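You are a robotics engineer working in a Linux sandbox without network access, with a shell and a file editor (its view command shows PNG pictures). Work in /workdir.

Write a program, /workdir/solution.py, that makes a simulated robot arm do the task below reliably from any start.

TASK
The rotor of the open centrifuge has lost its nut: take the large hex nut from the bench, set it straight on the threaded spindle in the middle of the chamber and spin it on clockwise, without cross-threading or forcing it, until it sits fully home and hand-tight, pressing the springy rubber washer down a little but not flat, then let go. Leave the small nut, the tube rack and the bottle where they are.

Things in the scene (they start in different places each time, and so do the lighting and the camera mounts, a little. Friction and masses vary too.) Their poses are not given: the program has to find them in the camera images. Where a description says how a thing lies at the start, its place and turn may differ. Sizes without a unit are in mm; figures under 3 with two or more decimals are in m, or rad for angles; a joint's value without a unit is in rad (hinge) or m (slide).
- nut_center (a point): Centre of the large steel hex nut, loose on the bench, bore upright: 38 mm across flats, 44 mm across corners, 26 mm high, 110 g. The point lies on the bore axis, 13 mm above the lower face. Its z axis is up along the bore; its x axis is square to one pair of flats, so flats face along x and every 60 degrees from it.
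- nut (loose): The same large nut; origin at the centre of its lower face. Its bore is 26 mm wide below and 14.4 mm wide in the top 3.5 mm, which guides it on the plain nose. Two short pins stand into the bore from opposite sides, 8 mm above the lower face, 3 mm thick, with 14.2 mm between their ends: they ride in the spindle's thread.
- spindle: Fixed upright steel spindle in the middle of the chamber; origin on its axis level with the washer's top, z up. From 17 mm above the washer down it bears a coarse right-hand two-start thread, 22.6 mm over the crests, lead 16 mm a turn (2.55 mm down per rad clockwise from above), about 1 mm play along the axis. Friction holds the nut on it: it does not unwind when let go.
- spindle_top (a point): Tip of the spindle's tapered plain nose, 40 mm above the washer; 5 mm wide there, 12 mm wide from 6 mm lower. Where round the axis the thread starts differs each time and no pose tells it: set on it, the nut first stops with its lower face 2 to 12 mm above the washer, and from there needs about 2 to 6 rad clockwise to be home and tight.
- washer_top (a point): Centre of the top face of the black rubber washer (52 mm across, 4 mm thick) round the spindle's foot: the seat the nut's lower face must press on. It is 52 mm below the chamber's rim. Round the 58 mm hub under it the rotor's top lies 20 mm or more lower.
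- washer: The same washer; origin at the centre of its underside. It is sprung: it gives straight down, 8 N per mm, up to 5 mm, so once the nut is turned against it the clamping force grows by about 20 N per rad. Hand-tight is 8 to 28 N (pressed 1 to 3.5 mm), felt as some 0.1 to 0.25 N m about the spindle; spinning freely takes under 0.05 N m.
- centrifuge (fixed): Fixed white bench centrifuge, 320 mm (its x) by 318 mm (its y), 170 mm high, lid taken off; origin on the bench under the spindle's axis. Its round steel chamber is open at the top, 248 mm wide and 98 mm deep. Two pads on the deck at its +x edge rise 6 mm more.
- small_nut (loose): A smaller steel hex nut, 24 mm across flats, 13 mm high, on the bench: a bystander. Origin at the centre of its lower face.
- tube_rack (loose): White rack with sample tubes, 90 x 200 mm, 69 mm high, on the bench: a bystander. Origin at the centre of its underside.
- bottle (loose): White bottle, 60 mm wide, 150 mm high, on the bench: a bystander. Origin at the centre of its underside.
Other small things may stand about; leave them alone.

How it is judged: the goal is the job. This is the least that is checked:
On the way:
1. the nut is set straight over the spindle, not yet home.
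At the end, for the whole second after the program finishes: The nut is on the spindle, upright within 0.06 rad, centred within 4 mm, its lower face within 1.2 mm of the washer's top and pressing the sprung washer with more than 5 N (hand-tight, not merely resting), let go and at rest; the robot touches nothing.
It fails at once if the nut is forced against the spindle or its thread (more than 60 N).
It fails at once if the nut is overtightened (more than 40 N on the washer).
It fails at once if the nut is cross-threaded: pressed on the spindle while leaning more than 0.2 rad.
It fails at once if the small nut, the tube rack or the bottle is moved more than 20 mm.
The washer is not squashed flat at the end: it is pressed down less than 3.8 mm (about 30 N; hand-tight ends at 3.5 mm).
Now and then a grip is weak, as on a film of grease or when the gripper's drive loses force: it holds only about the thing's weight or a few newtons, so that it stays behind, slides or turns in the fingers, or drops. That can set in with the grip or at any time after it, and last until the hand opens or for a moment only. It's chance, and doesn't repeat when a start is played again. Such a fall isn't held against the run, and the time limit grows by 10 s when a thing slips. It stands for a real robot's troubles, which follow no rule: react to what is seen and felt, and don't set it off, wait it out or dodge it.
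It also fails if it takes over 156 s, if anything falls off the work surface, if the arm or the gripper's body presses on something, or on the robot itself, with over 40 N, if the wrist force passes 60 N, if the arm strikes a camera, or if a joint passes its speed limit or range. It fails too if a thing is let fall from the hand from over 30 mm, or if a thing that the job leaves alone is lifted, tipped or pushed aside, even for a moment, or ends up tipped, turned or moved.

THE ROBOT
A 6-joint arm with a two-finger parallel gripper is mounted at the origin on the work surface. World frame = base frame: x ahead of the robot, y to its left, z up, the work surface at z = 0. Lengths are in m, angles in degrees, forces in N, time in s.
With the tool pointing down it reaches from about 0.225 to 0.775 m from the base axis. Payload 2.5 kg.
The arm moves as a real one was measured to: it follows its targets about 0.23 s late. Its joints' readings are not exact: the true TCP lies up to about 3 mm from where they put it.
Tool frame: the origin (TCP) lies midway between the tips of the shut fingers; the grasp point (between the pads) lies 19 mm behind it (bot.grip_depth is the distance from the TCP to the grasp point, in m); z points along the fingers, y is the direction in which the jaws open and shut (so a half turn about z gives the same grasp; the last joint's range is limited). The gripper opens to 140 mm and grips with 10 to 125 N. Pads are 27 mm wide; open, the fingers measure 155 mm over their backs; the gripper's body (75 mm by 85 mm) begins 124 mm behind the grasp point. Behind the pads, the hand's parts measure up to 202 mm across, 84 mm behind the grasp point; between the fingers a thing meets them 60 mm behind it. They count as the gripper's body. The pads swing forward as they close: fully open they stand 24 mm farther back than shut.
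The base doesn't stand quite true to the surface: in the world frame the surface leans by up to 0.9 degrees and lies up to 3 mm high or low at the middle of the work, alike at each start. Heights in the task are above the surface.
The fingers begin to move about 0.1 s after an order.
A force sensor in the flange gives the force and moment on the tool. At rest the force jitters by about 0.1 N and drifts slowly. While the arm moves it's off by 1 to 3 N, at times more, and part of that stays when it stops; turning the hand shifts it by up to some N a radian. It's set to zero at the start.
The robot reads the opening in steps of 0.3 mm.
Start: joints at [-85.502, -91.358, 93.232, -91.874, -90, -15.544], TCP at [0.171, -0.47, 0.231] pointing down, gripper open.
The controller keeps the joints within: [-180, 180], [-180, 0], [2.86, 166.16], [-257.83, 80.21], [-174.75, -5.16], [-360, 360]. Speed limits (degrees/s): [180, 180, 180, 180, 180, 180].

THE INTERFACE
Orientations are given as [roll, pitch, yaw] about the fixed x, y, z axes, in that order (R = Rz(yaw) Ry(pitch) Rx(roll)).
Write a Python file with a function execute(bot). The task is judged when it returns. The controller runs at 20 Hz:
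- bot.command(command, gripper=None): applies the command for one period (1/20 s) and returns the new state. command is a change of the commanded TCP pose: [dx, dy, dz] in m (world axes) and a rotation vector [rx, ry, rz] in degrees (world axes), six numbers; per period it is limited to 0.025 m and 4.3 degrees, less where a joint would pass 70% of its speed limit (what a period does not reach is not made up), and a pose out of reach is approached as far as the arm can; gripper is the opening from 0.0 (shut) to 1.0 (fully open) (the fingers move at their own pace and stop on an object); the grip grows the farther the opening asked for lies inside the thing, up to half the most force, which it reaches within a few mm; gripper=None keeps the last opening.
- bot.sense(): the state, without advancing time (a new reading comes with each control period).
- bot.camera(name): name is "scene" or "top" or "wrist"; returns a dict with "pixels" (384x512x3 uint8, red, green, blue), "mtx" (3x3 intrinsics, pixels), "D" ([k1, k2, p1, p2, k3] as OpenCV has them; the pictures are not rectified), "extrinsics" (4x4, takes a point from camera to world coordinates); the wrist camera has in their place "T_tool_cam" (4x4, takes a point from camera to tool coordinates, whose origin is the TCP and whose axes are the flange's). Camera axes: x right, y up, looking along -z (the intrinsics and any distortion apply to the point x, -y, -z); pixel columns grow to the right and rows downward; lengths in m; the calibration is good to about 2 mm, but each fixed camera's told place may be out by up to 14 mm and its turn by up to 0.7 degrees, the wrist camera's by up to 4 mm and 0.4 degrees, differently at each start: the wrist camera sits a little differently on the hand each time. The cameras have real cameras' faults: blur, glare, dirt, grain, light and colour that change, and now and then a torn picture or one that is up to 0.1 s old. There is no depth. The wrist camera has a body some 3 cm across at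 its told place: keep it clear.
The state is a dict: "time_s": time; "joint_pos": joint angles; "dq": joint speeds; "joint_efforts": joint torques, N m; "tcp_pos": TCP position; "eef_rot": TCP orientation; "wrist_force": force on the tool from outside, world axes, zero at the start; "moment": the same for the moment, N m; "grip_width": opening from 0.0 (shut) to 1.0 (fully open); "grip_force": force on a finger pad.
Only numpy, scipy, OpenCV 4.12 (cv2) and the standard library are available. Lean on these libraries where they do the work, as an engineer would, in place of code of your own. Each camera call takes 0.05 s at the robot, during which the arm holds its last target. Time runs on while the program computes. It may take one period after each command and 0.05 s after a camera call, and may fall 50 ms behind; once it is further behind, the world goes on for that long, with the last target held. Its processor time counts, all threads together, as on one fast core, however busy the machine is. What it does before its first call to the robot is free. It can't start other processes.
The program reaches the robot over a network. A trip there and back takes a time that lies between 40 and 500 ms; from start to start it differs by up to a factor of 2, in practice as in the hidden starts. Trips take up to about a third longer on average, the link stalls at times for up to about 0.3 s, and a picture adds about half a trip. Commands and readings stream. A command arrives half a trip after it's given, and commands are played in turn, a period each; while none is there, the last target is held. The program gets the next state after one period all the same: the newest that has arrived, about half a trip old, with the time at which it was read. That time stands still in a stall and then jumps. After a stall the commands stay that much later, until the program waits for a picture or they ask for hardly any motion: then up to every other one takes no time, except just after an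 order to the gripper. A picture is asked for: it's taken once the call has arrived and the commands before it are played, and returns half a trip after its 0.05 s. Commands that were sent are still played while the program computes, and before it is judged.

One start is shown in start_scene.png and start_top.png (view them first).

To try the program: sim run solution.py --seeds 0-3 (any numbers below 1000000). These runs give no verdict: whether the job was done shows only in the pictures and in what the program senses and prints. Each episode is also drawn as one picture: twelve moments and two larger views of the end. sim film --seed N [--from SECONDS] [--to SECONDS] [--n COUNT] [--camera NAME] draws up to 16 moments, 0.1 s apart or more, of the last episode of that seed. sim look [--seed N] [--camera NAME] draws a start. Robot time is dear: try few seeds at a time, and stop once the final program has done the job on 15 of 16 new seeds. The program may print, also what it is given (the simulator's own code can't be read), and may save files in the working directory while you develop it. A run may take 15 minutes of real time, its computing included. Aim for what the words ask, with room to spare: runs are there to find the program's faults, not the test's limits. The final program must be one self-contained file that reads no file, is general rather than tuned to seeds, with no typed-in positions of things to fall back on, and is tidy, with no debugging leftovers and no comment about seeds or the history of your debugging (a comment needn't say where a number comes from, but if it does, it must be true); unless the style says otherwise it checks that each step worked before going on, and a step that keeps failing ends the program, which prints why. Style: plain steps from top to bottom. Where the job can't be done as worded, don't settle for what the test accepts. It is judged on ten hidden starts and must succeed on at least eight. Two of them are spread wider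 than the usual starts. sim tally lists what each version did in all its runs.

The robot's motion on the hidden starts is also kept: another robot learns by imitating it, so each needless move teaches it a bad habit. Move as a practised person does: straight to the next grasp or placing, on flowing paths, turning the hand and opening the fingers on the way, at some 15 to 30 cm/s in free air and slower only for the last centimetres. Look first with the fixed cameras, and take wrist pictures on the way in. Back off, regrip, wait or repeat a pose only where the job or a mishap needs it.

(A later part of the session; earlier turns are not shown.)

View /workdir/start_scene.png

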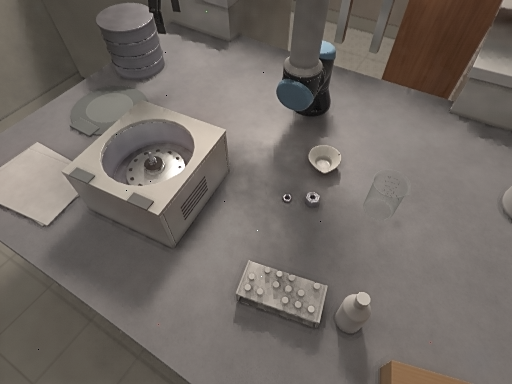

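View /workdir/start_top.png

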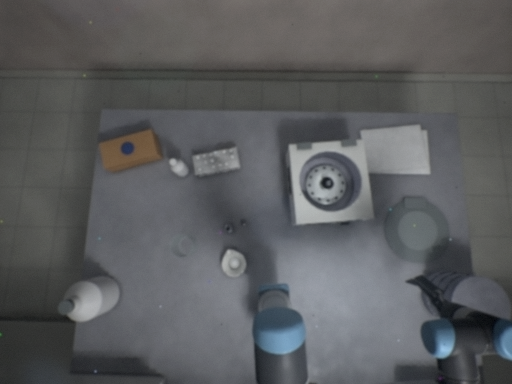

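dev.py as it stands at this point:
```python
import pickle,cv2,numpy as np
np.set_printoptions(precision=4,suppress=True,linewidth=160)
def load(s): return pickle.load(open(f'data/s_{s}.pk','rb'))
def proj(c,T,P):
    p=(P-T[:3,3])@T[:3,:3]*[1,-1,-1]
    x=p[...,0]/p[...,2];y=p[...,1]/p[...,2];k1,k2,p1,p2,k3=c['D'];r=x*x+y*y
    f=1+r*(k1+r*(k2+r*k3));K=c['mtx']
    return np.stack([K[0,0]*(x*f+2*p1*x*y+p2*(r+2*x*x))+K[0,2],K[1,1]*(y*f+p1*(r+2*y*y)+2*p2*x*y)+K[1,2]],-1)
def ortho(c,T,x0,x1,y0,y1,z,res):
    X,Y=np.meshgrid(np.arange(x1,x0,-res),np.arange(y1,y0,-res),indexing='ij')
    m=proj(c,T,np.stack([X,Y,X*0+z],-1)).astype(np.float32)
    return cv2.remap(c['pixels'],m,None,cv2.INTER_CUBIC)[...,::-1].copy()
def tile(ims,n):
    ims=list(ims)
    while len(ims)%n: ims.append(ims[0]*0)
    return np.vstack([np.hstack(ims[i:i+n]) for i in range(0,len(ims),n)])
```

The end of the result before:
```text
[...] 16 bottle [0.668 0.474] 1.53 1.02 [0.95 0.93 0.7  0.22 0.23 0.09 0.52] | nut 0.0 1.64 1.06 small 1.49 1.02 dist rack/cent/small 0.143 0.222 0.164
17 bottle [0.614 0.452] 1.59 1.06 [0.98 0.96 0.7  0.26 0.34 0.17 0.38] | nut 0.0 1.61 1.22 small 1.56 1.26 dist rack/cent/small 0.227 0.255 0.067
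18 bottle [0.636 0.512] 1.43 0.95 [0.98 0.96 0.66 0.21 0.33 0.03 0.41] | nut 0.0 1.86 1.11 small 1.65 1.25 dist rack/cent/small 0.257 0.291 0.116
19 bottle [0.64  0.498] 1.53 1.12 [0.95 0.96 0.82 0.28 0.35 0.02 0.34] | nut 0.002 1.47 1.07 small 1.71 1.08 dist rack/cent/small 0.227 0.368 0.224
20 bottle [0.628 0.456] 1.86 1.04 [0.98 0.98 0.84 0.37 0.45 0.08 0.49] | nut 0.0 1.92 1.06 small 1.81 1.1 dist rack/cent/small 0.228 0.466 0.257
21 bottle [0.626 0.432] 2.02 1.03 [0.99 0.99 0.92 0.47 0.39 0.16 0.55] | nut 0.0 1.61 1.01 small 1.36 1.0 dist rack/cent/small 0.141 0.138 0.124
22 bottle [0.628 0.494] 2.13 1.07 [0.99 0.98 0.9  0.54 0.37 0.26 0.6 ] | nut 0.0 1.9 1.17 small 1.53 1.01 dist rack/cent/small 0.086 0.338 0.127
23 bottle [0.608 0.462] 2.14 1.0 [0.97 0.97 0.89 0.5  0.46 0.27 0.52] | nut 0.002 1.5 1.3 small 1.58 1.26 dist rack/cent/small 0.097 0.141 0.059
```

```bash
cd /workdir; cat > solution.py <<'E'
"""Take the large hex nut from the bench and spin it hand-tight onto the centrifuge's spindle.

Units are m, rad, N and s. The hand always points down, so its pose is [x, y, z, yaw].
"""
from types import SimpleNamespace

import cv2
import numpy as np
from scipy.ndimage import map_coordinates
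from scipy.optimize import least_squares
from scipy.spatial.transform import Rotation

# The things
NUT_FLATS, NUT_BORE, NUT_HEIGHT, SMALL_NUT_FLATS = 0.038, 0.0144, 0.026, 0.024
DECK_SIZE, DECK_HEIGHT, CHAMBER_RADIUS = (0.320, 0.318), 0.170, 0.124
WASHER_RADIUS, WASHER_HEIGHT, WASHER_RATE = 0.026, 0.118, 8000.0
HOLE_RING, HOLE_RADIUS, HOLE_DEPTH = 0.0696, 0.0065, 0.022    # the rotor's 12 holes; depth below the washer's top
LEAD, PLAY = 0.016 / (2 * np.pi), 0.001                       # the thread: descent per rad, axial play
RACK_SIZE, RACK_PLATE_HEIGHT = (0.090, 0.200), 0.060
BOTTLE_RADIUS, BOTTLE_HEIGHT, CAP_RADIUS = 0.030, 0.150, 0.013

# The robot
PERIOD = 0.05
REACH_CENTRE, REACH_HALF = np.array([0.5, 0.0]), np.array([0.42, 0.68])    # the area that is searched
FULL_OPENING, LOOK_OPENING, PICK_OPENING, GRIP_OPENING = 0.140, 0.070, 0.054, 0.0355
TRAVEL_HEIGHT, LOOK_HEIGHT = 0.205, 0.105
GRIP_DEPTH = 0.017          # how far the fingertips reach down past the nut's top
TRAVEL_SPEED, TURN_RATE = 0.27, 1.2
ARM_STIFFNESS = 13000.0     # how the arm yields to a vertical push, N/m
SQUEEZE = 0.00225           # washer compression aimed for, the middle of hand-tight


class Failure(Exception):
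    """A step that cannot be made to work."""


def heading(angle):
    return np.array([np.cos(angle), np.sin(angle)])


def turned(points, angle):
    """Points (2 or 3 columns) turned about z."""
    size = np.shape(points)[-1]
    return points @ Rotation.from_rotvec([0, 0, angle]).as_matrix()[:size, :size].T


# ---------------------------------------------------------------- outlines: (points, outward normals)

def circle(radius, count=72):
    normals = heading(np.arange(count) * 2 * np.pi / count).T
    return radius * normals, normals


def polygon(distances, half_sides, yaw, count):
    points, normals = [], []
    for k, (distance, half) in enumerate(zip(distances, half_sides)):
        angle = yaw + 2 * np.pi * k / len(distances)
        points.append(turned(np.c_[np.full(count, distance), np.linspace(-half, half, count)], angle))
        normals.append(np.tile(heading(angle), (count, 1)))
    return np.vstack(points), np.vstack(normals)


def rectangle(size, yaw):
    a, b = np.array(size) / 2
    return polygon([a, b, a, b], [b, a, b, a], yaw, 50)


def hexagon(flats, yaw=0.0):
    return polygon([flats / 2] * 6, [flats / 4] * 6, yaw, 12)


def rotor_holes(yaw=0.0):
    """The holes' outlines, without the side towards the spindle, which is cut off."""
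    points, normals = circle(HOLE_RADIUS, 16)
    keep = normals[:, 0] > -0.5
    angles = yaw + np.arange(12) * np.pi / 6
    return (np.vstack([turned(points[keep] + [HOLE_RING, 0], a) for a in angles]),
            np.vstack([turned(normals[keep], a) for a in angles]))


def edges(outline, z=0.0, dark_inside=False):
    """A level outline as rows of [point, tangent, polarity], seen from above."""
    points, normals = outline
    ones = np.ones(len(points))
    return np.c_[points, z * ones, -normals[:, 1], normals[:, 0], 0 * ones, dark_inside * ones]


def pad_edges(opening):
    """The edges of the two pads that the wrist camera sees, in the tool frame."""
    half_width, thickness, rounding, link = 0.0129, 0.0068, 0.0003, 0.1
    tip = link * (np.sqrt(1 - (opening / 2 / link - 0.049) ** 2) - 1)
    rows = []
    for side in (1, -1):
        inner, outer = side * (opening / 2 + rounding), side * (opening / 2 + rounding + thickness)
        for start, end, count in (([half_width, inner, tip], [half_width, outer, tip], 10),
                                  ([half_width, inner, tip], [-half_width, inner, tip], 20),
                                  ([half_width, outer, tip], [half_width, outer, tip - 0.04], 15),
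                                  ([-half_width, inner, tip], [-half_width, inner, tip - 0.04], 15)):
            span = np.subtract(end, start)
            rows += [[*(start + u * span), *(span / np.linalg.norm(span)), 0] for u in np.linspace(0.12, 0.88, count)]
    return np.array(rows)


# ---------------------------------------------------------------- pictures

class View:
    """A picture and the pose of its camera (camera to world, or to tool)."""

    def __init__(self, picture, pose):
        self.picture, self.pose = picture, pose
        self.log_gray = np.log(picture["pixels"].astype(np.float32).mean(2) + 12)

    def project(self, points):
        local = (points - self.pose[:3, 3]) @ self.pose[:3, :3]
        x, y = -local[..., 0] / local[..., 2], local[..., 1] / local[..., 2]
        k1, k2, p1, p2, k3 = self.picture["D"]
        matrix, r2 = self.picture["mtx"], x * x + y * y
        radial = 1 + r2 * (k1 + r2 * (k2 + r2 * k3))
        return np.stack([matrix[0, 0] * (x * radial + 2 * p1 * x * y + p2 * (r2 + 2 * x * x)) + matrix[0, 2],
                         matrix[1, 1] * (y * radial + 2 * p2 * x * y + p1 * (r2 + 2 * y * y)) + matrix[1, 2]], -1)

    def edge_pixels(self, model, pose):
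        """Where a model's edges fall in the picture, and their normals there."""
        points = turned(model[:, :3], pose[3]) + pose[:3]
        pixels = self.project(points)
        along = self.project(points + 1e-4 * turned(model[:, 3:6], pose[3])) - pixels
        return pixels, np.c_[-along[:, 1], along[:, 0]] / np.linalg.norm(along, axis=1, keepdims=True)

    def best_shift(self, model, pose, shifts):
        """The pose, moved by that one of the shifts at which the model lies best on edges."""
        gx, gy = edge_field(self.log_gray, 0.8)
        normals = self.edge_pixels(model, pose)[1]
        pixels = self.project(turned(model[:, :3], pose[3]) + pose[:3] + shifts[:, None]).astype(np.float32)
        across = sum(cv2.remap(g, pixels, None, cv2.INTER_LINEAR) * n for g, n in zip((gx, gy), normals.T))
        return pose + np.r_[shifts[np.argmax((across ** 2).mean(1))], 0]

    def fit(self, model, guess, spread):
        """Refine a model's pose [x, y, z, yaw]. Returns it and the share of the model found on edges."""
        light = cv2.GaussianBlur(((self.picture["pixels"] / np.float32(255)) ** 2.2).mean(2), (0, 0), 0.6)
        pose, polarity = guess, model[:, 6:]
        for reach in (2.5, 2.0, 1.5, 1.5):
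            pixels, normals = self.edge_pixels(model, pose)
            offsets = np.arange(-reach, reach + 0.01, 0.125)
            probes = pixels[:, None] + np.arange(-reach - 0.5, reach + 0.51, 0.125)[:, None] * normals[:, None]
            profile = map_coordinates(light, [probes[..., 1], probes[..., 0]], order=1, mode="nearest")
            slope = (profile[:, 8:] - profile[:, :-8]) * 116 / (profile.mean(1, keepdims=True) + 1e-4) ** 0.55
            slope = np.where(polarity == 0, np.abs(slope), slope)    # in gray levels per pixel
            peak, strength = slope.argmax(1), slope.max(1)
            found = (peak > 0) & (peak < len(offsets) - 1) & (strength > 1.5)
            crest = np.clip(slope - 0.7 * strength[:, None], 0, None) * (np.abs(offsets - offsets[peak, None]) < 1.01)
            targets = pixels + ((crest * offsets).sum(1) / (crest.sum(1) + 1e-9))[:, None] * normals
            weights = found * np.abs(strength) / (np.abs(strength) + 5) / 0.3

            def misfit(p):
                return ((self.project(turned(model[:, :3], p[3]) + p[:3]) - targets) * normals).sum(1)

            pose = least_squares(lambda p: np.r_[weights * misfit(p), (p - guess) / spread], pose,
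                                 loss="cauchy", x_scale=spread, max_nfev=8).x
        return pose, np.mean(found & (np.abs(misfit(pose)) < 0.6))


def edge_field(gray, blur):
    """The gradient, scaled so that every edge well above the grain has a length near 1."""
    gray = cv2.GaussianBlur(gray, (0, 0), blur)
    gx, gy = cv2.Sobel(gray, -1, 1, 0), cv2.Sobel(gray, -1, 0, 1)
    size = np.hypot(gx, gy)
    scale = np.hypot(size, 3 * np.median(size) + 0.02)
    return gx / scale, gy / scale


class Plan:
    """A view resampled onto a level plane, where outlines have their true size and shape."""

    def __init__(self, view, z, cell, centre=REACH_CENTRE, half=REACH_HALF):
        self.cell = cell
        self.xy = np.stack(np.meshgrid(*[np.arange(c - h, c + h, cell) for c, h in
                                         zip(centre[:2], np.broadcast_to(half, 2))]), -1)
        pixels = view.project(np.dstack([self.xy, np.full(self.xy.shape[:2], z)])).astype(np.float32)
        gray = cv2.remap(view.log_gray, pixels, None, cv2.INTER_CUBIC, borderMode=cv2.BORDER_REPLICATE)
        self.gx, self.gy = edge_field(gray, 1.0)

    def _correlate(self, fields, points, weights):
        radius = int(np.abs(points).max() / self.cell) + 2
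        columns, rows = np.round(points / self.cell).astype(int).T + radius
        score = 0
        for field, weight in zip(fields, weights):
            kernel = np.zeros((2 * radius + 1,) * 2, np.float32)
            np.add.at(kernel, (rows, columns), weight / len(points))
            score = score + cv2.filter2D(field, -1, kernel, borderType=cv2.BORDER_CONSTANT)
        return score

    def dark(self, outline):
        """For every place, from -1 to 1: is the outline there, darker inside than outside?"""
        return self._correlate((self.gx, self.gy), outline[0], outline[1].T)

    def edged(self, outline):
        """The same, whichever side is darker."""
        nx, ny = outline[1].T
        return self._correlate((self.gx ** 2 - self.gy ** 2, 2 * self.gx * self.gy), outline[0],
                               (nx ** 2 - ny ** 2, 2 * nx * ny))

    def best(self, scores, yaws=(0.0,), allowed=True):
        """The best place in a stack of score maps, one for each yaw."""
        scores = np.reshape(scores, (len(yaws), *self.gx.shape)) * allowed
        k, row, column = np.unravel_index(np.argmax(scores), scores.shape)
        return SimpleNamespace(xy=self.xy[row, column], yaw=yaws[k], score=scores[k, row, column])


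# ---------------------------------------------------------------- the bench, from the fixed cameras

def box_distance(points, box, size):
    outside = np.abs(turned(points - box.xy, -box.yaw)) - np.array(size) / 2
    return np.linalg.norm(np.maximum(outside, 0), axis=-1) + np.minimum(outside.max(-1), 0)


def distance(points, thing):
    return np.linalg.norm(points - thing.xy, axis=-1)


def find_centrifuge(view, *area):
    plan, yaws = Plan(view, DECK_HEIGHT, 0.004, *area), np.radians(np.arange(-45, 45, 3))
    chamber = plan.dark(circle(CHAMBER_RADIUS, 200))
    return plan.best([2 * chamber - plan.dark(rectangle(DECK_SIZE, yaw)) for yaw in yaws], yaws)


class Bench:
    """Where the things stand, to a centimetre or two."""

    def __init__(self, scene, top):
        from_top = find_centrifuge(top)
        self.centrifuge = find_centrifuge(scene, from_top.xy, 0.3) if from_top.score > 1.7 else find_centrifuge(scene)
        self.seen = max(from_top.score, self.centrifuge.score) > 1.7
        agree = distance(from_top.xy, self.centrifuge) < 0.06
        self.spindle = np.mean([from_top.xy, self.centrifuge.xy], 0) if agree else self.centrifuge.xy

        plan, yaws = Plan(scene, RACK_PLATE_HEIGHT, 0.004), np.radians(np.arange(0, 180, 5))
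        self.rack = plan.best([-plan.dark(rectangle(RACK_SIZE, yaw)) for yaw in yaws], yaws,
                              box_distance(plan.xy, self.centrifuge, DECK_SIZE) > 0.03)

        plan = Plan(scene, BOTTLE_HEIGHT, 0.0025)
        body = sum(Plan(scene, z, 0.0025).edged(circle(BOTTLE_RADIUS)) for z in (0.0, 0.1))
        self.bottle = plan.best(body - plan.dark(circle(CAP_RADIUS)), allowed=self.is_open(plan.xy, 0.025))

        # Edges of any kind from above stand for things that are not known by name.
        self.overhead = Plan(top, 0.03, 0.004)
        self.overhead_shift = from_top.xy - self.centrifuge.xy if agree else 0
        self.find_nuts(scene)

    def is_open(self, points, margin):
        return np.minimum(box_distance(points, self.centrifuge, DECK_SIZE),
                          box_distance(points, self.rack, RACK_SIZE)) > margin

    def find_nuts(self, scene):
        """The likely places of the large nut, best first, and the place of the small one."""
        plan, yaws = Plan(scene, NUT_HEIGHT, 0.0015), np.radians(np.arange(0, 60, 10))
        bore = plan.dark(circle(NUT_BORE / 2, 36))
        large = np.array([plan.edged(hexagon(NUT_FLATS, yaw)) for yaw in yaws])
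        small = np.max([plan.edged(hexagon(SMALL_NUT_FLATS, yaw)) for yaw in yaws], 0)
        scores = bore + large - 0.5 * np.maximum(small, 0)
        allowed = self.is_open(plan.xy, 0.012) & (np.linalg.norm(plan.xy, axis=-1) > 0.22)
        self.nuts = []
        for _ in range(3):
            self.nuts.append(plan.best(scores, yaws, allowed))
            allowed = allowed & (distance(plan.xy, self.nuts[-1]) > 0.03)
            if len(self.nuts) == 1:
                self.small_nut = plan.best(bore + small, allowed=allowed)

    def shift(self, offset):
        """Correct the scene camera's places by the offset that the wrist camera found."""
        for thing in (self.centrifuge, self.rack, self.bottle, self.small_nut):
            thing.xy = thing.xy + offset
        self.overhead_shift = self.overhead_shift - offset

    def tall_clearance(self, points):
        return np.minimum(box_distance(points, self.centrifuge, DECK_SIZE),
                          distance(points, self.bottle) - BOTTLE_RADIUS)

    def hand_clearance(self, xy, yaw):
        """The least gap round the hand when it stands over a nut on the bench."""
        def outline(*size):
            return xy + rectangle(size, yaw)[0]

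        pads, links = outline(0.027, PICK_OPENING + 0.015), outline(0.036, 0.115)
        return min(self.tall_clearance(np.vstack([outline(0.04, 0.164), outline(0.08, 0.09)])).min(),
                   box_distance(links, self.rack, RACK_SIZE).min(),
                   distance(pads, self.small_nut).min() - 0.014)

    def clutter(self, xy, yaw):
        """How busy the bench looks where the fingers will be, from 0 to 1."""
        local = np.abs(turned(self.overhead.xy - xy - self.overhead_shift, -yaw))
        beside = (local[..., 0] < 0.03) & (local[..., 1] > 0.045) & (local[..., 1] < 0.11)
        return np.mean(self.overhead.gx[beside] ** 2 + self.overhead.gy[beside] ** 2)

    def grasp_yaw(self, nut, preferred):
        """The hand's yaw across that pair of flats which leaves the most room."""
        def cost(yaw):
            return (50 * max(0.0, 0.03 - self.hand_clearance(nut.xy, yaw)) + 0.6 * self.clutter(nut.xy, yaw)
                    + 0.1 * abs(yaw - preferred))

        nearest = preferred + (nut.yaw - preferred) % (np.pi / 3) - np.pi / 6
        return min(nearest + np.arange(-1, 3) * np.pi / 3, key=cost)

    def gate(self, low, towards):
        """The point at travel height from which the hand can slant down to a low point."""
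        way = towards[:2] - low[:2]
        line = low[:2] + np.linspace(0, 0.12, 13)[:, None] * way / max(np.linalg.norm(way), 0.12)
        clear = np.cumprod(self.tall_clearance(line) > 0.125).sum()
        return np.r_[line[max(clear - 1, 0)], max(TRAVEL_HEIGHT, low[2])]


# ---------------------------------------------------------------- the arm

class Arm:
    """Smooth motion, pictures, and the load on the hand with the sensor's bias taken out."""

    def __init__(self, bot):
        self.bot, self.state = bot, bot.sense()
        self.target = np.r_[self.state["tcp_pos"], np.radians(self.state["eef_rot"][2])]
        self.pose = self.target.copy()
        self.opening = self.state["grip_width"] * FULL_OPENING
        self.camera_shift = None
        self.free = True           # while nothing is touched, the readings teach the bias
        self.readings = []         # rows of [time, z, yaw, Fx, Fy, Fz, Mz]
        self.bias_normal, self.bias_sums = 1e-2 * np.eye(3), np.zeros((3, 3))
        self.read(self.state)

    def read(self, state):
        self.state = state
        yaw = self.pose[3] + (np.radians(state["eef_rot"][2]) - self.pose[3] + np.pi) % (2 * np.pi) - np.pi
        self.pose = np.r_[state["tcp_pos"], yaw]
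        if not self.readings or state["time_s"] > self.readings[-1][0]:
            self.readings.append([state["time_s"], *self.pose[2:], *state["wrist_force"], state["moment"][2]])
            if self.free:
                # The bias of Fx, Fy and Mz is a sinusoid of the hand's yaw.
                basis = np.r_[1, heading(yaw)]
                self.bias_normal += np.outer(basis, basis)
                self.bias_sums += np.outer(basis, np.array(self.readings[-1])[[3, 4, 6]])

    def load(self, count=3):
        """The mean of the last readings: sideways force, upward force as read, and torque about z."""
        _, _, yaw, fx, fy, fz, mz = np.mean(self.readings[-count:], 0)
        bias = np.r_[1, heading(yaw)] @ np.linalg.solve(self.bias_normal, self.bias_sums)
        return np.array([fx, fy]) - bias[:2], fz, mz - bias[2]

    def step(self, target, opening=None):
        change = target - self.target
        order = None if opening in (None, self.opening) else opening / FULL_OPENING
        self.target, self.opening = np.array(target), opening or self.opening
        self.read(self.bot.command([*change[:3], 0, 0, np.degrees(change[3])], order))

    def wait(self, seconds, until=lambda: False, opening=None):
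        for _ in range(round(seconds / PERIOD)):
            self.step(self.target, opening)
            if until():
                return True
        return False

    def move(self, *legs, opening=None, blend=0.5, stop=lambda: False):
        """Run through legs of (pose, speed) with rounded corners. False if stopped on the way."""
        poses = np.array([self.target] + [pose for pose, _ in legs])
        times = np.cumsum([0] + [max(np.linalg.norm(d[:3]) / speed, abs(d[3]) / TURN_RATE, 1e-3)
                                 for d, (_, speed) in zip(np.diff(poses, axis=0), legs)])
        window = np.hanning(round(blend / PERIOD) + 2)[1:-1]
        ticks = np.arange(2 - len(window), times[-1] / PERIOD + len(window)) * PERIOD
        path = np.transpose([np.convolve(np.interp(ticks, times, p), window / window.sum(), "valid") for p in poses.T])
        for pose in path:
            velocity = pose - self.target
            self.step(pose, opening)
            if stop():
                for share in (0.6, 0.3):
                    self.step(self.target + share * velocity)
                return False
        return True

    def arrived(self):
        error = np.abs(self.pose - self.target)
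        return error[:3].max() < 0.001 and error[3] < 0.01

    def width(self):
        return self.state["grip_width"] * FULL_OPENING

    def holds(self):
        return self.width() > GRIP_OPENING + 0.0005

    def fixed_view(self, name):
        picture = self.bot.camera(name)
        return View(picture, picture["extrinsics"])

    def wrist_views(self):
        """One wrist picture, taken at rest, as a view in the world and as one in the tool frame."""
        self.wait(0.3)
        picture = self.bot.camera("wrist")
        self.read(self.bot.sense())
        self.wait(1.0, lambda: np.abs(self.state["dq"]).max() < 1) if np.abs(self.state["dq"]).max() > 1 else None
        if self.free and not self.arrived():
            self.target = self.pose.copy()
        mount = np.array(picture["T_tool_cam"])
        if self.camera_shift is None and self.opening == LOOK_OPENING:
            self.camera_shift = calibrate_on_pads(View(picture, mount), self.width())
        if self.camera_shift is not None:
            mount[:3, 3] += self.camera_shift
        tool = np.eye(4)
        tool[:3, :3] = Rotation.from_euler("xyz", self.state["eef_rot"], degrees=True).as_matrix()
        tool[:3, 3] = self.state["tcp_pos"]
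        return View(picture, tool @ mount), View(picture, mount)


# ---------------------------------------------------------------- close looks with the wrist camera

def shift_grid(half, step, heights):
    steps = np.arange(-half, half + step / 2, step)
    return np.stack(np.meshgrid(steps, steps, heights), -1).reshape(-1, 3)


def calibrate_on_pads(view, opening):
    """How far the camera sits from its told place, from where it sees the pads. None if unclear."""
    model = pad_edges(opening)
    guess = view.best_shift(model, np.zeros(4), shift_grid(0.007, 0.0005, [0.0]))
    pose, quality = view.fit(model, guess, np.array([0.003, 0.003, 0.0004, 1e-4]))
    print('DBG pads', (pose[:3] * 1000).round(2), round(quality, 2))
    return -pose[:3] if quality > 0.4 else None


def locate_nut(view, near, top):
    """The pose of the top face of an upright nut near a place and a height. None if there is none."""
    plan, yaws = Plan(view, top, 0.0008, near, 0.09), np.radians(np.arange(0, 60, 5))
    match = plan.best([plan.edged(hexagon(NUT_FLATS, yaw)) + plan.dark(hexagon(NUT_BORE, yaw)) for yaw in yaws], yaws)
    model = np.vstack([edges(hexagon(NUT_FLATS)), edges(hexagon(NUT_BORE), dark_inside=True)])
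    pose, quality = view.fit(model, np.r_[match.xy, top, match.yaw], np.array([0.01, 0.01, 0.004, 0.3]))
    print('DBG nut', (pose * 1000).round(1), round(match.score, 2), round(quality, 2))
    if match.score < 1.2 or quality < 0.6 or abs(pose[2] - top) > 0.018:
        return None
    return SimpleNamespace(xy=pose[:2], top=pose[2], yaw=pose[3])


def locate_held_nut(view):
    """The centre of the held nut's lower face in the tool frame. None if it does not sit square."""
    model = np.vstack([edges(hexagon(NUT_FLATS)), edges(hexagon(NUT_BORE))])
    shifts = np.array([[x, 0, z] for x in np.arange(-0.008, 0.0081, 0.0004) for z in np.arange(-0.004, 0.0141, 0.001)])
    guess = view.best_shift(model, np.array([0, 0, -GRIP_DEPTH - 0.002, np.pi / 2]), shifts)
    pose, quality = view.fit(model, guess, np.array([0.003, 0.0005, 0.002, 0.02]))
    print('DBG held', (guess * 1000).round(1), (pose * 1000).round(1), round(quality, 2))
    return pose[:3] + [0, 0, NUT_HEIGHT] if quality > 0.4 else None


def locate_washer(view, tool_view, near):
    """The centre of the washer's top, from its rim and the rotor's holes. None if they are not seen."""
    plan, yaws = Plan(view, WASHER_HEIGHT - HOLE_DEPTH, 0.001, near, 0.14), np.radians(np.arange(0, 30, 2.5))
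    match = plan.best([plan.dark(rotor_holes(yaw)) for yaw in yaws], yaws)
    model = np.vstack([edges(rotor_holes(), -HOLE_DEPTH, True), edges(circle(WASHER_RADIUS, 36), 0.0, True)])
    pose = np.r_[match.xy, WASHER_HEIGHT, match.yaw]
    hand = tool_view.project(np.array([[0.024, 0, 0.008], [0.014, 0.035, 0], [0.018, 0.1, -0.07], [-0.06, 0.1, -0.07],
                                       [-0.06, -0.1, -0.07], [0.018, -0.1, -0.07], [0.014, -0.035, 0]]))
    model = model[[cv2.pointPolygonTest(hand.astype(np.float32), tuple(p), False) < 0
                   for p in view.edge_pixels(model, pose)[0]]]
    if match.score < 0.3 or len(model) < 40:
        return None
    pose, quality = view.fit(model, pose, np.array([0.01, 0.01, 0.01, 0.1]))
    print('DBG washer', (pose * 1000).round(1), round(match.score, 2), round(quality, 2), len(model))
    return pose[:3] if quality > 0.55 else None


# ---------------------------------------------------------------- the steps

def survey(arm):
    for _ in range(3):
        bench = Bench(arm.fixed_view("scene"), arm.fixed_view("top"))
        if bench.seen:
            return bench
    raise Failure("the fixed cameras do not show the centrifuge")


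def execute(bot):
    arm = Arm(bot)
    bench = survey(arm)
    guess = bench.nuts[0]
    yaw = bench.grasp_yaw(guess, 0.3)
    hover = np.r_[guess.xy - 0.01 * heading(yaw), LOOK_HEIGHT, yaw]
    arm.move((np.r_[bench.gate(hover, arm.target), yaw], TRAVEL_SPEED), (hover, 0.2), opening=LOOK_OPENING, blend=0.7)
    view, _ = arm.wrist_views()
    nut = locate_nut(view, guess.xy, NUT_HEIGHT)
    bench.shift(nut.xy - guess.xy)
    yaw = bench.grasp_yaw(nut, yaw)
    arm.move((np.r_[nut.xy, nut.top + 0.05, yaw], 0.12), (np.r_[nut.xy, nut.top + 0.005, yaw], 0.15),
             (np.r_[nut.xy, nut.top - GRIP_DEPTH, yaw], 0.07), opening=PICK_OPENING, blend=0.4)
    arm.wait(0.15)
    arm.free = False
    arm.wait(2.0, lambda: arm.state["grip_force"] > 20, GRIP_OPENING)
    low = arm.target.copy()
    yaw2 = max(yaw, 0.3)
    over = np.r_[bench.spindle - 0.01 * heading(yaw2), TRAVEL_HEIGHT, yaw2]
    arm.move((low + [0, 0, 0.09, 0], 0.2), (np.r_[bench.gate(low, over), yaw], 0.22), (over, TRAVEL_SPEED), blend=0.7)
    arm.free = True
    view, tool_view = arm.wrist_views()
    held = locate_held_nut(tool_view)
    washer = locate_washer(view, tool_view, bench.spindle)

    def at(h, yaw):
        return np.r_[washer[:2] - turned(held[:2] * [1, -1], yaw), washer[2] + h + held[2], yaw]

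    arm.move((at(0.05, yaw2), 0.08), (at(0.016, yaw2), 0.04), blend=0.4)
    arm.free = False
    zero = arm.load(10)[1]
    h = 0.016
    while h > -0.002 and arm.load(2)[1] - zero < 2.5:
        h -= 0.0025 * PERIOD
        arm.step(at(h, yaw2))
    h = arm.pose[2] - washer[2] - held[2] + 0.0003
    print('DBG contact', h)
    arm.step(at(h, yaw2))
    arm.wait(1.5)
    yaw = yaw2
    while yaw > yaw2 - 6.3 and arm.load()[2] < 0.16 and abs(arm.load()[1] - zero) < 18:
        d = (0.8 if h > 0.002 else 0.3) * PERIOD
        yaw -= d
        h -= LEAD * d
        arm.step(at(h, yaw))
    arm.wait(1.5)
    arm.wait(1.5, opening=PICK_OPENING)
    arm.move((arm.target + [0, 0, 0.08, 0], 0.15))
    arm.wrist_views()
    print('DBG zref', washer[2] + held[2], zero)
E
cat > wrap.py <<'E'

# ---- development logging
import pickle as _pk
_exec=execute
class _Bot:
    def __init__(s,b): s.b=b; s.log=[]; s.pics=[]; s.sum=np.zeros(6); s.grip_depth=b.grip_depth; s.s0=b.sense(); s.g=None
    def sense(s): return s.b.sense()
    def command(s,c,gripper=None):
        st=s.b.command(c,gripper); s.sum=s.sum+c
        if gripper is not None: s.g=gripper
        s.log.append((np.r_[s.s0['tcp_pos']+s.sum[:3],s.s0['eef_rot'][2]+s.sum[5]],st,s.g)); return st
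    def camera(s,n):
        c=s.b.camera(n); s.pics.append((n,c,s.b.sense(),len(s.log))); return c
def execute(bot):
    b=_Bot(bot)
    try: _exec(b)
    finally:
        import time
        _pk.dump((b.log,b.pics),open(f'runs/new_{time.time():.3f}.pk','wb'))
E
mkdir -p runs; cat > go.sh <<'E'
cat ${SRC:-solution.py} wrap.py > devrun.py
for s in "$@"; do sim run devrun.py --seeds $s | grep -v '^1 run'; mv runs/new_*.pk runs/r_$s.pk; done
E
cat > show.py <<'E'
from dev import *; import sys
s=sys.argv[1]; k=int(sys.argv[2]) if len(sys.argv)>2 else 4
log,pics=pickle.load(open(f'runs/r_{s}.pk','rb'))
i0=int(sys.argv[3]) if len(sys.argv)>3 else [p[3] for p in pics if p[0]=='wrist'][1]
S=[l[1] for l in log]; y=np.unwrap(np.radians([s['eef_rot'][2] for s in S])); W=np.array([np.r_[s['wrist_force'],s['moment']] for s in S])
A=np.c_[np.ones(len(y)),np.cos(y),np.sin(y)]; n=[p[3] for p in pics if p[0]=='wrist'][1]+15
ok=np.arange(len(y))<n; ok[-15:]=True; ok&=np.array([s['tcp_pos'][2]>.02 for s in S])
c=np.linalg.lstsq(A[ok],W[ok],rcond=None)[0]; N=W-A@c; N[:,2]=W[:,2]
for i in range(i0,min(len(log),int(sys.argv[4]) if len(sys.argv)>4 else 9999),k):
    cm,st,g=log[i]; p=st['tcp_pos']*1000
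    print(f"{i:4d} t{st['time_s']:6.2f} cz{cm[2]*1000:7.2f} cy{np.radians(cm[3]):6.2f} | z{p[2]:7.2f} y{y[i]:6.2f} ph{p[2]-2.546*y[i]:7.2f} dxy{p[0]-cm[0]*1000:6.2f}{p[1]-cm[1]*1000:6.2f} F{N[i,0]:6.1f}{N[i,1]:6.1f}{N[i,2]:6.1f} Mz{N[i,5]:7.3f} g{st['grip_force']:5.1f} w{st['grip_width']*140:5.1f}")
E
bash go.sh 3; python3 show.py 3
```

```text
seed 3: ran (39.16 s, 1.71 s of it while the program computed)
  peaks (forces smoothed over 0.04 s; joint_speed as a share of its limit): {'wrist_N': 14.54, 'joint_speed': 0.26}
  printed:
    DBG pads [-0.34  0.81 -1.13] 0.94
    DBG nut [470.2 234.2  20.6 724.9] 1.89 0.85
    DBG held [  -3.6    0.   -12.  1570.8] [-1.2000e+00 -3.0000e-01 -1.6200e+01  1.5826e+03] 0.62
    DBG washer [ 541.5 -111.5  113.4   36.4] 0.71 0.96 104
    DBG contact 0.005488275531646226
    DBG zref 0.12321457920714274 -1.2953609500810084
seed 3 drawn, picture: /workdir/pics/film_33_3.png
 189 t 13.76 cz 204.90 cy  1.25 | z 204.90 y  1.25 ph 201.72 dxy -0.06  0.02 F   0.1   0.2  -1.6 Mz -0.003 g 29.7 w 36.6
 193 t 13.98 cz 198.67 cy  1.25 | z 204.90 y  1.25 ph 201.72 dxy  0.07 -1.76 F  -0.1   0.2  -1.6 Mz  0.008 g 29.7 w 36.6
 197 t 14.17 cz 183.87 cy  1.25 | z 204.89 y  1.25 ph 201.72 dxy  0.34 -5.94 F   0.0   0.2  -1.6 Mz -0.000 g 29.7 w 36.6
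 201 t 14.38 cz 171.14 cy  1.25 | z 204.82 y  1.25 ph 201.64 dxy  0.54 -8.69 F   0.1   0.3  -1.5 Mz -0.000 g 29.7 w 36.6
 205 t 14.54 cz 162.73 cy  1.25 | z 202.67 y  1.25 ph 199.49 dxy  0.56 -8.35 F  -0.3  -0.1  -1.1 Mz  0.004 g 29.7 w 36.6
 209 t 14.68 cz 154.73 cy  1.25 | z 197.08 y  1.25 ph 193.90 dxy  0.48 -6.79 F  -0.0  -0.5  -1.3 Mz -0.011 g 29.7 w 36.6
 213 t 14.93 cz 146.73 cy  1.25 | z 180.73 y  1.25 ph 177.55 dxy  0.18 -2.39 F  -0.4  -0.4  -1.2 Mz  0.002 g 29.7 w 36.6
 217 t 15.09 cz 140.33 cy  1.25 | z 171.79 y  1.25 ph 168.62 dxy  0.03 -0.76 F  -0.1  -0.5  -1.5 Mz  0.006 g 29.7 w 36.6
 221 t 15.33 cz 139.21 cy  1.25 | z 161.26 y  1.25 ph 158.08 dxy -0.06 -0.08 F   0.1  -0.2  -1.8 Mz -0.016 g 29.7 w 36.6
 225 t 15.59 cz 138.71 cy  1.25 | z 154.99 y  1.25 ph 151.82 dxy -0.01 -0.00 F  -0.2  -0.2  -1.2 Mz -0.001 g 29.7 w 36.6
 229 t 15.80 cz 138.21 cy  1.25 | z 147.71 y  1.25 ph 144.53 dxy -0.05  0.02 F   0.3  -0.4  -1.1 Mz -0.003 g 29.7 w 36.6
 233 t 16.00 cz 137.71 cy  1.25 | z 141.82 y  1.25 ph 138.64 dxy -0.08  0.03 F   0.4  -0.4  -1.6 Mz -0.001 g 29.7 w 36.6
 237 t 16.20 cz 137.21 cy  1.25 | z 139.50 y  1.25 ph 136.33 dxy -0.07  0.03 F  -0.0  -0.3  -1.2 Mz -0.007 g 29.7 w 36.6
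 241 t 16.34 cz 136.71 cy  1.25 | z 138.85 y  1.25 ph 135.67 dxy -0.06  0.03 F  -0.0  -0.3  -1.3 Mz -0.004 g 29.7 w 36.6
 245 t 16.59 cz 136.21 cy  1.25 | z 138.11 y  1.25 ph 134.93 dxy -0.06  0.03 F  -0.3  -0.1  -1.2 Mz -0.016 g 29.7 w 36.6
 249 t 16.80 cz 135.71 cy  1.25 | z 137.57 y  1.25 ph 134.39 dxy -0.06  0.03 F  -0.2  -0.3  -1.6 Mz  0.011 g 29.7 w 36.6
 253 t 16.98 cz 135.21 cy  1.25 | z 137.11 y  1.25 ph 133.93 dxy -0.06  0.03 F  -0.3  -0.2  -1.3 Mz -0.004 g 29.7 w 36.6
 257 t 17.14 cz 134.71 cy  1.25 | z 136.72 y  1.25 ph 133.54 dxy -0.06  0.03 F  -0.0   0.2  -1.4 Mz -0.005 g 29.7 w 36.6
 261 t 17.39 cz 134.21 cy  1.25 | z 136.09 y  1.25 ph 132.91 dxy -0.06  0.03 F  -0.1   0.1  -1.1 Mz  0.010 g 29.7 w 36.6
 265 t 17.60 cz 133.71 cy  1.25 | z 135.57 y  1.25 ph 132.39 dxy -0.07  0.03 F   0.2   0.1  -1.1 Mz -0.003 g 29.7 w 36.6
 269 t 17.77 cz 133.21 cy  1.25 | z 135.15 y  1.25 ph 131.97 dxy -0.06  0.03 F   0.3   0.1  -1.1 Mz  0.002 g 29.7 w 36.6
 273 t 17.94 cz 132.71 cy  1.25 | z 134.71 y  1.25 ph 131.54 dxy -0.06  0.03 F   0.2   0.1  -1.1 Mz -0.007 g 29.7 w 36.6
 277 t 18.18 cz 132.21 cy  1.25 | z 134.13 y  1.25 ph 130.95 dxy -0.07  0.04 F   0.4  -0.2  -1.1 Mz  0.013 g 29.7 w 36.6
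 281 t 18.37 cz 131.71 cy  1.25 | z 133.65 y  1.25 ph 130.47 dxy -0.07  0.03 F   0.4  -0.3  -0.9 Mz -0.001 g 29.7 w 36.6
 285 t 18.54 cz 131.21 cy  1.25 | z 133.22 y  1.25 ph 130.04 dxy -0.06  0.03 F   0.4  -0.5  -1.1 Mz  0.001 g 29.7 w 36.6
 289 t 18.74 cz 130.71 cy  1.25 | z 132.72 y  1.25 ph 129.54 dxy -0.06  0.03 F   0.3  -0.2  -1.3 Mz -0.004 g 29.7 w 36.6
 293 t 18.98 cz 130.21 cy  1.25 | z 132.13 y  1.25 ph 128.95 dxy -0.06  0.04 F   0.1  -0.2  -1.2 Mz -0.008 g 29.7 w 36.6
 297 t 19.17 cz 129.71 cy  1.25 | z 131.65 y  1.25 ph 128.48 dxy -0.06  0.03 F   0.3  -0.3  -1.3 Mz -0.013 g 29.7 w 36.6
 301 t 19.38 cz 129.21 cy  1.25 | z 131.11 y  1.25 ph 127.93 dxy -0.06  0.04 F   0.0  -0.5  -1.0 Mz  0.002 g 29.7 w 36.6
 305 t 19.52 cz 128.71 cy  1.25 | z 130.78 y  1.25 ph 127.60 dxy -0.06  0.03 F   0.1  -0.4  -1.1 Mz -0.010 g 29.7 w 36.6
 309 t 19.68 cz 128.21 cy  1.25 | z 130.38 y  1.25 ph 127.20 dxy -0.07  0.03 F   0.3  -0.2  -1.0 Mz  0.002 g 29.7 w 36.6
 313 t 20.00 cz 127.71 cy  1.25 | z 129.57 y  1.25 ph 126.39 dxy -0.06  0.03 F   0.1   0.3  -0.6 Mz -0.009 g 29.7 w 36.6
 317 t 20.18 cz 127.21 cy  1.25 | z 129.13 y  1.25 ph 125.95 dxy -0.06  0.03 F   0.0  -0.1  -1.1 Mz -0.004 g 29.7 w 36.6
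 321 t 20.40 cz 126.71 cy  1.25 | z 128.62 y  1.25 ph 125.45 dxy -0.03  0.02 F  -0.5   0.1   0.0 Mz -0.000 g 29.8 w 36.6
 325 t 20.60 cz 128.70 cy  1.25 | z 128.34 y  1.25 ph 125.16 dxy  0.04 -0.04 F  -1.3   0.2   3.3 Mz -0.010 g 30.1 w 36.6
 329 t 20.79 cz 128.70 cy  1.25 | z 128.13 y  1.25 ph 124.96 dxy  0.13 -0.10 F  -2.3   0.3   6.9 Mz -0.023 g 30.4 w 36.6
 333 t 21.00 cz 128.70 cy  1.25 | z 127.94 y  1.25 ph 124.77 dxy  0.27 -0.23 F  -3.0   0.5  11.0 Mz -0.041 g 30.8 w 36.6
 337 t 21.13 cz 128.70 cy  1.25 | z 127.83 y  1.25 ph 124.65 dxy  0.38 -0.36 F  -3.5   0.2  13.6 Mz -0.049 g 31.0 w 36.6
 341 t 21.37 cz 128.70 cy  1.25 | z 128.34 y  1.25 ph 125.17 dxy  0.17 -0.30 F  -0.3  -1.3   2.1 Mz -0.017 g 30.0 w 36.6
 345 t 21.55 cz 128.70 cy  1.25 | z 128.58 y  1.25 ph 125.40 dxy  0.01 -0.09 F  -0.2  -0.6   0.0 Mz -0.015 g 29.9 w 36.6
 349 t 21.75 cz 128.70 cy  1.25 | z 128.66 y  1.25 ph 125.48 dxy -0.03 -0.04 F  -0.1  -0.5  -0.3 Mz -0.004 g 29.8 w 36.6
 353 t 21.94 cz 128.70 cy  1.25 | z 128.67 y  1.25 ph 125.49 dxy -0.04 -0.02 F  -0.0  -0.3  -0.4 Mz  0.006 g 29.8 w 36.6
 357 t 22.14 cz 128.50 cy  1.17 | z 128.67 y  1.25 ph 125.49 dxy -0.12  0.04 F  -0.0  -0.6  -0.6 Mz -0.008 g 29.8 w 36.6
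 361 t 22.38 cz 128.09 cy  1.01 | z 128.67 y  1.25 ph 125.49 dxy -0.26  0.17 F  -0.1  -0.5  -0.4 Mz  0.003 g 29.8 w 36.6
 365 t 22.60 cz 127.68 cy  0.85 | z 128.67 y  1.25 ph 125.50 dxy -0.37  0.33 F   0.1  -0.6  -0.2 Mz -0.001 g 29.8 w 36.6
 369 t 22.74 cz 127.28 cy  0.69 | z 128.57 y  1.21 ph 125.50 dxy -0.42  0.49 F   0.9   0.1  -0.3 Mz -0.005 g 29.8 w 36.6
 373 t 22.93 cz 126.87 cy  0.53 | z 128.35 y  1.12 ph 125.51 dxy -0.39  0.59 F   0.4  -0.1   0.4 Mz  0.013 g 29.8 w 36.6
 377 t 23.19 cz 126.46 cy  0.37 | z 127.89 y  0.92 ph 125.54 dxy -0.25  0.62 F   0.3   0.3   0.0 Mz  0.011 g 29.8 w 36.6
 381 t 23.38 cz 126.05 cy  0.21 | z 127.53 y  0.78 ph 125.54 dxy -0.15  0.67 F   0.7  -0.4  -0.0 Mz -0.005 g 29.8 w 36.6
 385 t 23.56 cz 125.65 cy  0.05 | z 127.20 y  0.64 ph 125.57 dxy -0.02  0.70 F   0.3   0.5   0.5 Mz  0.004 g 29.9 w 36.6
 389 t 23.75 cz 125.24 cy -0.11 | z 126.80 y  0.49 ph 125.56 dxy  0.06  0.73 F  -0.1   0.3   0.5 Mz  0.009 g 29.9 w 36.6
 393 t 23.94 cz 125.02 cy -0.20 | z 126.44 y  0.35 ph 125.55 dxy  0.09  0.67 F  -0.6   1.4   1.2 Mz -0.002 g 29.9 w 36.6
 397 t 24.15 cz 124.87 cy -0.26 | z 126.03 y  0.20 ph 125.53 dxy  0.02  0.54 F  -2.3   0.4   1.2 Mz  0.005 g 29.9 w 36.6
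 401 t 24.37 cz 124.72 cy -0.32 | z 125.56 y  0.03 ph 125.49 dxy -0.06  0.47 F  -2.3   1.0   1.5 Mz  0.010 g 29.9 w 36.6
 405 t 24.59 cz 124.56 cy -0.38 | z 125.18 y -0.13 ph 125.50 dxy -0.11  0.45 F  -2.7   2.2   2.5 Mz  0.001 g 30.0 w 36.6
 409 t 24.73 cz 124.41 cy -0.44 | z 125.02 y -0.19 ph 125.49 dxy -0.10  0.48 F  -3.0   2.0   1.9 Mz -0.003 g 30.0 w 36.6
 413 t 24.93 cz 124.26 cy -0.50 | z 124.84 y -0.25 ph 125.48 dxy -0.08  0.52 F  -2.9   2.9   1.9 Mz  0.004 g 30.0 w 36.6
 417 t 25.16 cz 124.11 cy -0.56 | z 124.65 y -0.32 ph 125.47 dxy -0.07  0.54 F  -2.9   3.0   1.6 Mz -0.002 g 30.0 w 36.6
 421 t 25.40 cz 123.95 cy -0.62 | z 124.48 y -0.39 ph 125.48 dxy -0.06  0.56 F  -3.1   3.5   2.5 Mz  0.012 g 30.0 w 36.6
 425 t 25.59 cz 123.80 cy -0.68 | z 124.34 y -0.45 ph 125.49 dxy -0.03  0.59 F  -2.8   3.5   2.5 Mz  0.016 g 30.0 w 36.6
 429 t 25.77 cz 123.65 cy -0.74 | z 124.20 y -0.51 ph 125.49 dxy  0.00  0.61 F  -2.7   4.0   2.4 Mz  0.004 g 30.0 w 36.6
 433 t 26.00 cz 123.50 cy -0.80 | z 124.03 y -0.57 ph 125.49 dxy  0.04  0.63 F  -2.3   4.3   1.3 Mz  0.014 g 30.0 w 36.6
 437 t 26.20 cz 123.34 cy -0.86 | z 123.86 y -0.63 ph 125.48 dxy  0.06  0.63 F  -2.0   4.2   1.7 Mz  0.004 g 30.0 w 36.6
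 441 t 26.27 cz 123.19 cy -0.92 | z 123.80 y -0.66 ph 125.48 dxy  0.11  0.64 F  -1.8   4.4   1.8 Mz  0.005 g 30.0 w 36.6
 445 t 26.55 cz 123.04 cy -0.98 | z 123.62 y -0.74 ph 125.50 dxy  0.13  0.63 F  -1.8   4.2   2.2 Mz  0.008 g 30.0 w 36.6
 449 t 26.80 cz 122.88 cy -1.04 | z 123.44 y -0.81 ph 125.51 dxy  0.17  0.64 F  -1.0   4.2   1.6 Mz -0.001 g 30.0 w 36.6
 453 t 26.98 cz 122.73 cy -1.10 | z 123.31 y -0.87 ph 125.51 dxy  0.21  0.64 F  -1.1   4.4   1.7 Mz  0.003 g 30.0 w 36.6
 457 t 27.19 cz 122.58 cy -1.16 | z 123.14 y -0.93 ph 125.51 dxy  0.23  0.62 F  -0.9   4.1   1.2 Mz  0.005 g 30.0 w 36.6
 461 t 27.38 cz 122.43 cy -1.22 | z 122.99 y -0.99 ph 125.51 dxy  0.24  0.60 F  -0.7   4.7   1.7 Mz  0.003 g 30.0 w 36.6
 465 t 27.57 cz 122.27 cy -1.28 | z 122.88 y -1.05 ph 125.54 dxy  0.27  0.59 F  -0.6   4.2   1.3 Mz  0.019 g 30.0 w 36.6
 469 t 27.79 cz 122.12 cy -1.34 | z 122.75 y -1.11 ph 125.58 dxy  0.30  0.58 F  -0.9   4.3   2.5 Mz  0.021 g 30.1 w 36.6
 473 t 27.99 cz 121.97 cy -1.40 | z 122.63 y -1.17 ph 125.61 dxy  0.33  0.57 F  -0.5   4.5   2.6 Mz  0.034 g 30.1 w 36.6
 477 t 28.20 cz 121.81 cy -1.46 | z 122.51 y -1.23 ph 125.65 dxy  0.37  0.55 F  -0.4   4.3   2.8 Mz  0.041 g 30.1 w 36.6
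 481 t 28.40 cz 121.66 cy -1.52 | z 122.40 y -1.29 ph 125.69 dxy  0.40  0.52 F  -0.3   4.7   3.5 Mz  0.044 g 30.1 w 36.6
 485 t 28.56 cz 121.51 cy -1.58 | z 122.31 y -1.34 ph 125.72 dxy  0.44  0.49 F  -0.3   4.7   3.5 Mz  0.060 g 30.2 w 36.6
 489 t 28.73 cz 121.36 cy -1.64 | z 122.22 y -1.39 ph 125.76 dxy  0.48  0.46 F  -0.2   4.4   4.1 Mz  0.047 g 30.2 w 36.6
 493 t 28.99 cz 121.20 cy -1.70 | z 122.10 y -1.47 ph 125.84 dxy  0.51  0.42 F  -0.2   4.4   5.2 Mz  0.049 g 30.3 w 36.6
 497 t 29.18 cz 121.05 cy -1.76 | z 122.01 y -1.53 ph 125.89 dxy  0.53  0.38 F  -0.7   4.8   5.2 Mz  0.070 g 30.3 w 36.6
 501 t 29.38 cz 120.90 cy -1.82 | z 121.90 y -1.59 ph 125.94 dxy  0.54  0.35 F  -0.7   4.6   6.7 Mz  0.072 g 30.4 w 36.6
 505 t 29.48 cz 120.75 cy -1.88 | z 121.85 y -1.62 ph 125.96 dxy  0.57  0.32 F  -0.7   4.9   6.7 Mz  0.054 g 30.4 w 36.6
 509 t 29.78 cz 120.59 cy -1.94 | z 121.71 y -1.70 ph 126.05 dxy  0.57  0.28 F  -1.1   4.7   7.3 Mz  0.067 g 30.5 w 36.6
 513 t 30.00 cz 120.44 cy -2.00 | z 121.60 y -1.77 ph 126.10 dxy  0.58  0.25 F  -1.1   4.1   8.3 Mz  0.074 g 30.6 w 36.6
 517 t 30.15 cz 120.29 cy -2.06 | z 121.52 y -1.81 ph 126.13 dxy  0.60  0.21 F  -1.7   4.3   8.6 Mz  0.070 g 30.6 w 36.6
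 521 t 30.40 cz 120.13 cy -2.12 | z 121.39 y -1.89 ph 126.20 dxy  0.61  0.18 F  -1.8   4.0   9.8 Mz  0.075 g 30.7 w 36.6
 525 t 30.60 cz 119.98 cy -2.18 | z 121.29 y -1.95 ph 126.25 dxy  0.63  0.16 F  -1.7   4.3  10.2 Mz  0.091 g 30.7 w 36.6
 529 t 30.79 cz 119.83 cy -2.24 | z 121.20 y -2.01 ph 126.31 dxy  0.67  0.13 F  -1.4   4.7  10.8 Mz  0.087 g 30.7 w 36.6
 533 t 31.00 cz 119.68 cy -2.30 | z 121.10 y -2.07 ph 126.37 dxy  0.72  0.11 F  -0.8   4.6  10.9 Mz  0.095 g 30.8 w 36.6
 537 t 31.19 cz 119.52 cy -2.36 | z 121.00 y -2.13 ph 126.41 dxy  0.77  0.08 F  -1.0   4.6  11.4 Mz  0.101 g 30.8 w 36.6
 541 t 31.39 cz 119.37 cy -2.42 | z 120.89 y -2.19 ph 126.45 dxy  0.80  0.05 F  -0.7   4.4  11.2 Mz  0.104 g 30.8 w 36.6
 545 t 31.60 cz 119.22 cy -2.48 | z 120.76 y -2.25 ph 126.49 dxy  0.80  0.00 F  -0.8   3.8  11.9 Mz  0.110 g 30.8 w 36.6
 549 t 31.80 cz 119.06 cy -2.54 | z 120.64 y -2.31 ph 126.52 dxy  0.81 -0.04 F  -0.8   3.6  11.7 Mz  0.123 g 30.9 w 36.6
 553 t 31.99 cz 118.91 cy -2.60 | z 120.54 y -2.37 ph 126.56 dxy  0.82 -0.09 F  -0.7   3.6  12.4 Mz  0.119 g 30.9 w 36.6
 557 t 32.18 cz 118.76 cy -2.66 | z 120.42 y -2.42 ph 126.60 dxy  0.82 -0.15 F  -1.0   3.6  12.5 Mz  0.129 g 30.9 w 36.6
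 561 t 32.39 cz 118.61 cy -2.72 | z 120.27 y -2.49 ph 126.60 dxy  0.79 -0.19 F  -1.3   2.7  12.4 Mz  0.153 g 30.9 w 36.6
 565 t 32.58 cz 118.45 cy -2.78 | z 120.14 y -2.54 ph 126.61 dxy  0.77 -0.24 F  -0.5   2.3  12.6 Mz  0.177 g 30.9 w 36.6
 569 t 32.76 cz 118.45 cy -2.78 | z 120.02 y -2.60 ph 126.63 dxy  0.76 -0.22 F  -1.2   2.6  13.3 Mz  0.174 g 31.0 w 36.6
 573 t 33.00 cz 118.45 cy -2.78 | z 119.86 y -2.67 ph 126.65 dxy  0.73 -0.18 F  -1.5   2.0  13.4 Mz  0.191 g 31.0 w 36.6
 577 t 33.15 cz 118.45 cy -2.78 | z 119.78 y -2.71 ph 126.69 dxy  0.72 -0.17 F  -1.6   1.7  13.7 Mz  0.202 g 31.0 w 36.6
 581 t 33.40 cz 118.45 cy -2.78 | z 119.67 y -2.77 ph 126.71 dxy  0.69 -0.13 F  -1.8   1.4  14.0 Mz  0.194 g 31.1 w 36.6
 585 t 33.58 cz 118.45 cy -2.78 | z 119.65 y -2.77 ph 126.71 dxy  0.69 -0.12 F  -1.9   1.7  13.9 Mz  0.226 g 31.1 w 36.6
 589 t 33.74 cz 118.45 cy -2.78 | z 119.64 y -2.78 ph 126.71 dxy  0.69 -0.12 F  -1.9   1.9  14.0 Mz  0.208 g 31.1 w 36.6
 593 t 33.95 cz 118.45 cy -2.78 | z 119.64 y -2.78 ph 126.71 dxy  0.68 -0.12 F  -1.9   1.7  13.6 Mz  0.213 g 31.1 w 36.6
 597 t 34.15 cz 118.45 cy -2.78 | z 119.64 y -2.78 ph 126.71 dxy  0.68 -0.11 F  -2.1   1.8  13.8 Mz  0.232 g 31.1 w 36.6
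 601 t 34.40 cz 118.45 cy -2.78 | z 119.64 y -2.78 ph 126.71 dxy  0.68 -0.12 F  -2.1   1.8  13.8 Mz  0.212 g 31.1 w 36.6
 605 t 34.53 cz 118.45 cy -2.78 | z 119.64 y -2.78 ph 126.71 dxy  0.69 -0.12 F  -1.8   2.0  13.8 Mz  0.224 g 31.1 w 36.6
 609 t 34.80 cz 118.45 cy -2.78 | z 118.54 y -2.78 ph 125.61 dxy  0.00  0.01 F   0.1   0.2  -0.1 Mz  0.006 g  0.0 w 54.0
 613 t 35.00 cz 118.45 cy -2.78 | z 118.45 y -2.78 ph 125.52 dxy -0.01 -0.00 F   0.6   0.2   0.1 Mz  0.000 g  0.0 w 54.0
 617 t 35.14 cz 118.45 cy -2.78 | z 118.45 y -2.78 ph 125.52 dxy -0.00  0.00 F   0.4  -0.0   0.0 Mz  0.000 g  0.0 w 54.0
 621 t 35.38 cz 118.45 cy -2.78 | z 118.45 y -2.78 ph 125.52 dxy  0.00 -0.00 F   0.4   0.0  -0.0 Mz  0.010 g  0.0 w 54.0
 625 t 35.59 cz 118.45 cy -2.78 | z 118.44 y -2.78 ph 125.51 dxy -0.01 -0.00 F   0.5   0.1  -0.1 Mz -0.005 g  0.0 w 54.0
 629 t 35.79 cz 122.77 cy -2.78 | z 118.45 y -2.78 ph 125.52 dxy -0.00  0.00 F   0.6   0.1   0.1 Mz  0.002 g  0.0 w 54.0
 633 t 35.99 cz 144.81 cy -2.78 | z 118.44 y -2.78 ph 125.51 dxy -0.01 -0.00 F   0.3   0.0   0.0 Mz -0.002 g  0.0 w 54.0
 637 t 36.16 cz 174.43 cy -2.78 | z 118.48 y -2.78 ph 125.55 dxy -0.01 -0.00 F   0.4   0.1   0.0 Mz -0.001 g  0.0 w 54.0
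 641 t 36.40 cz 194.94 cy -2.78 | z 122.51 y -2.78 ph 129.58 dxy -0.05  0.02 F   0.2  -0.2  -1.0 Mz  0.011 g  0.0 w 54.0
 645 t 36.52 cz 198.45 cy -2.78 | z 130.00 y -2.78 ph 137.07 dxy -0.07  0.02 F   0.6  -0.4  -0.9 Mz  0.009 g  0.0 w 54.0
 649 t 36.80 cz 198.45 cy -2.78 | z 161.27 y -2.78 ph 168.34 dxy  0.26 -0.13 F  -0.0   0.6  -0.3 Mz -0.013 g  0.0 w 54.0
```

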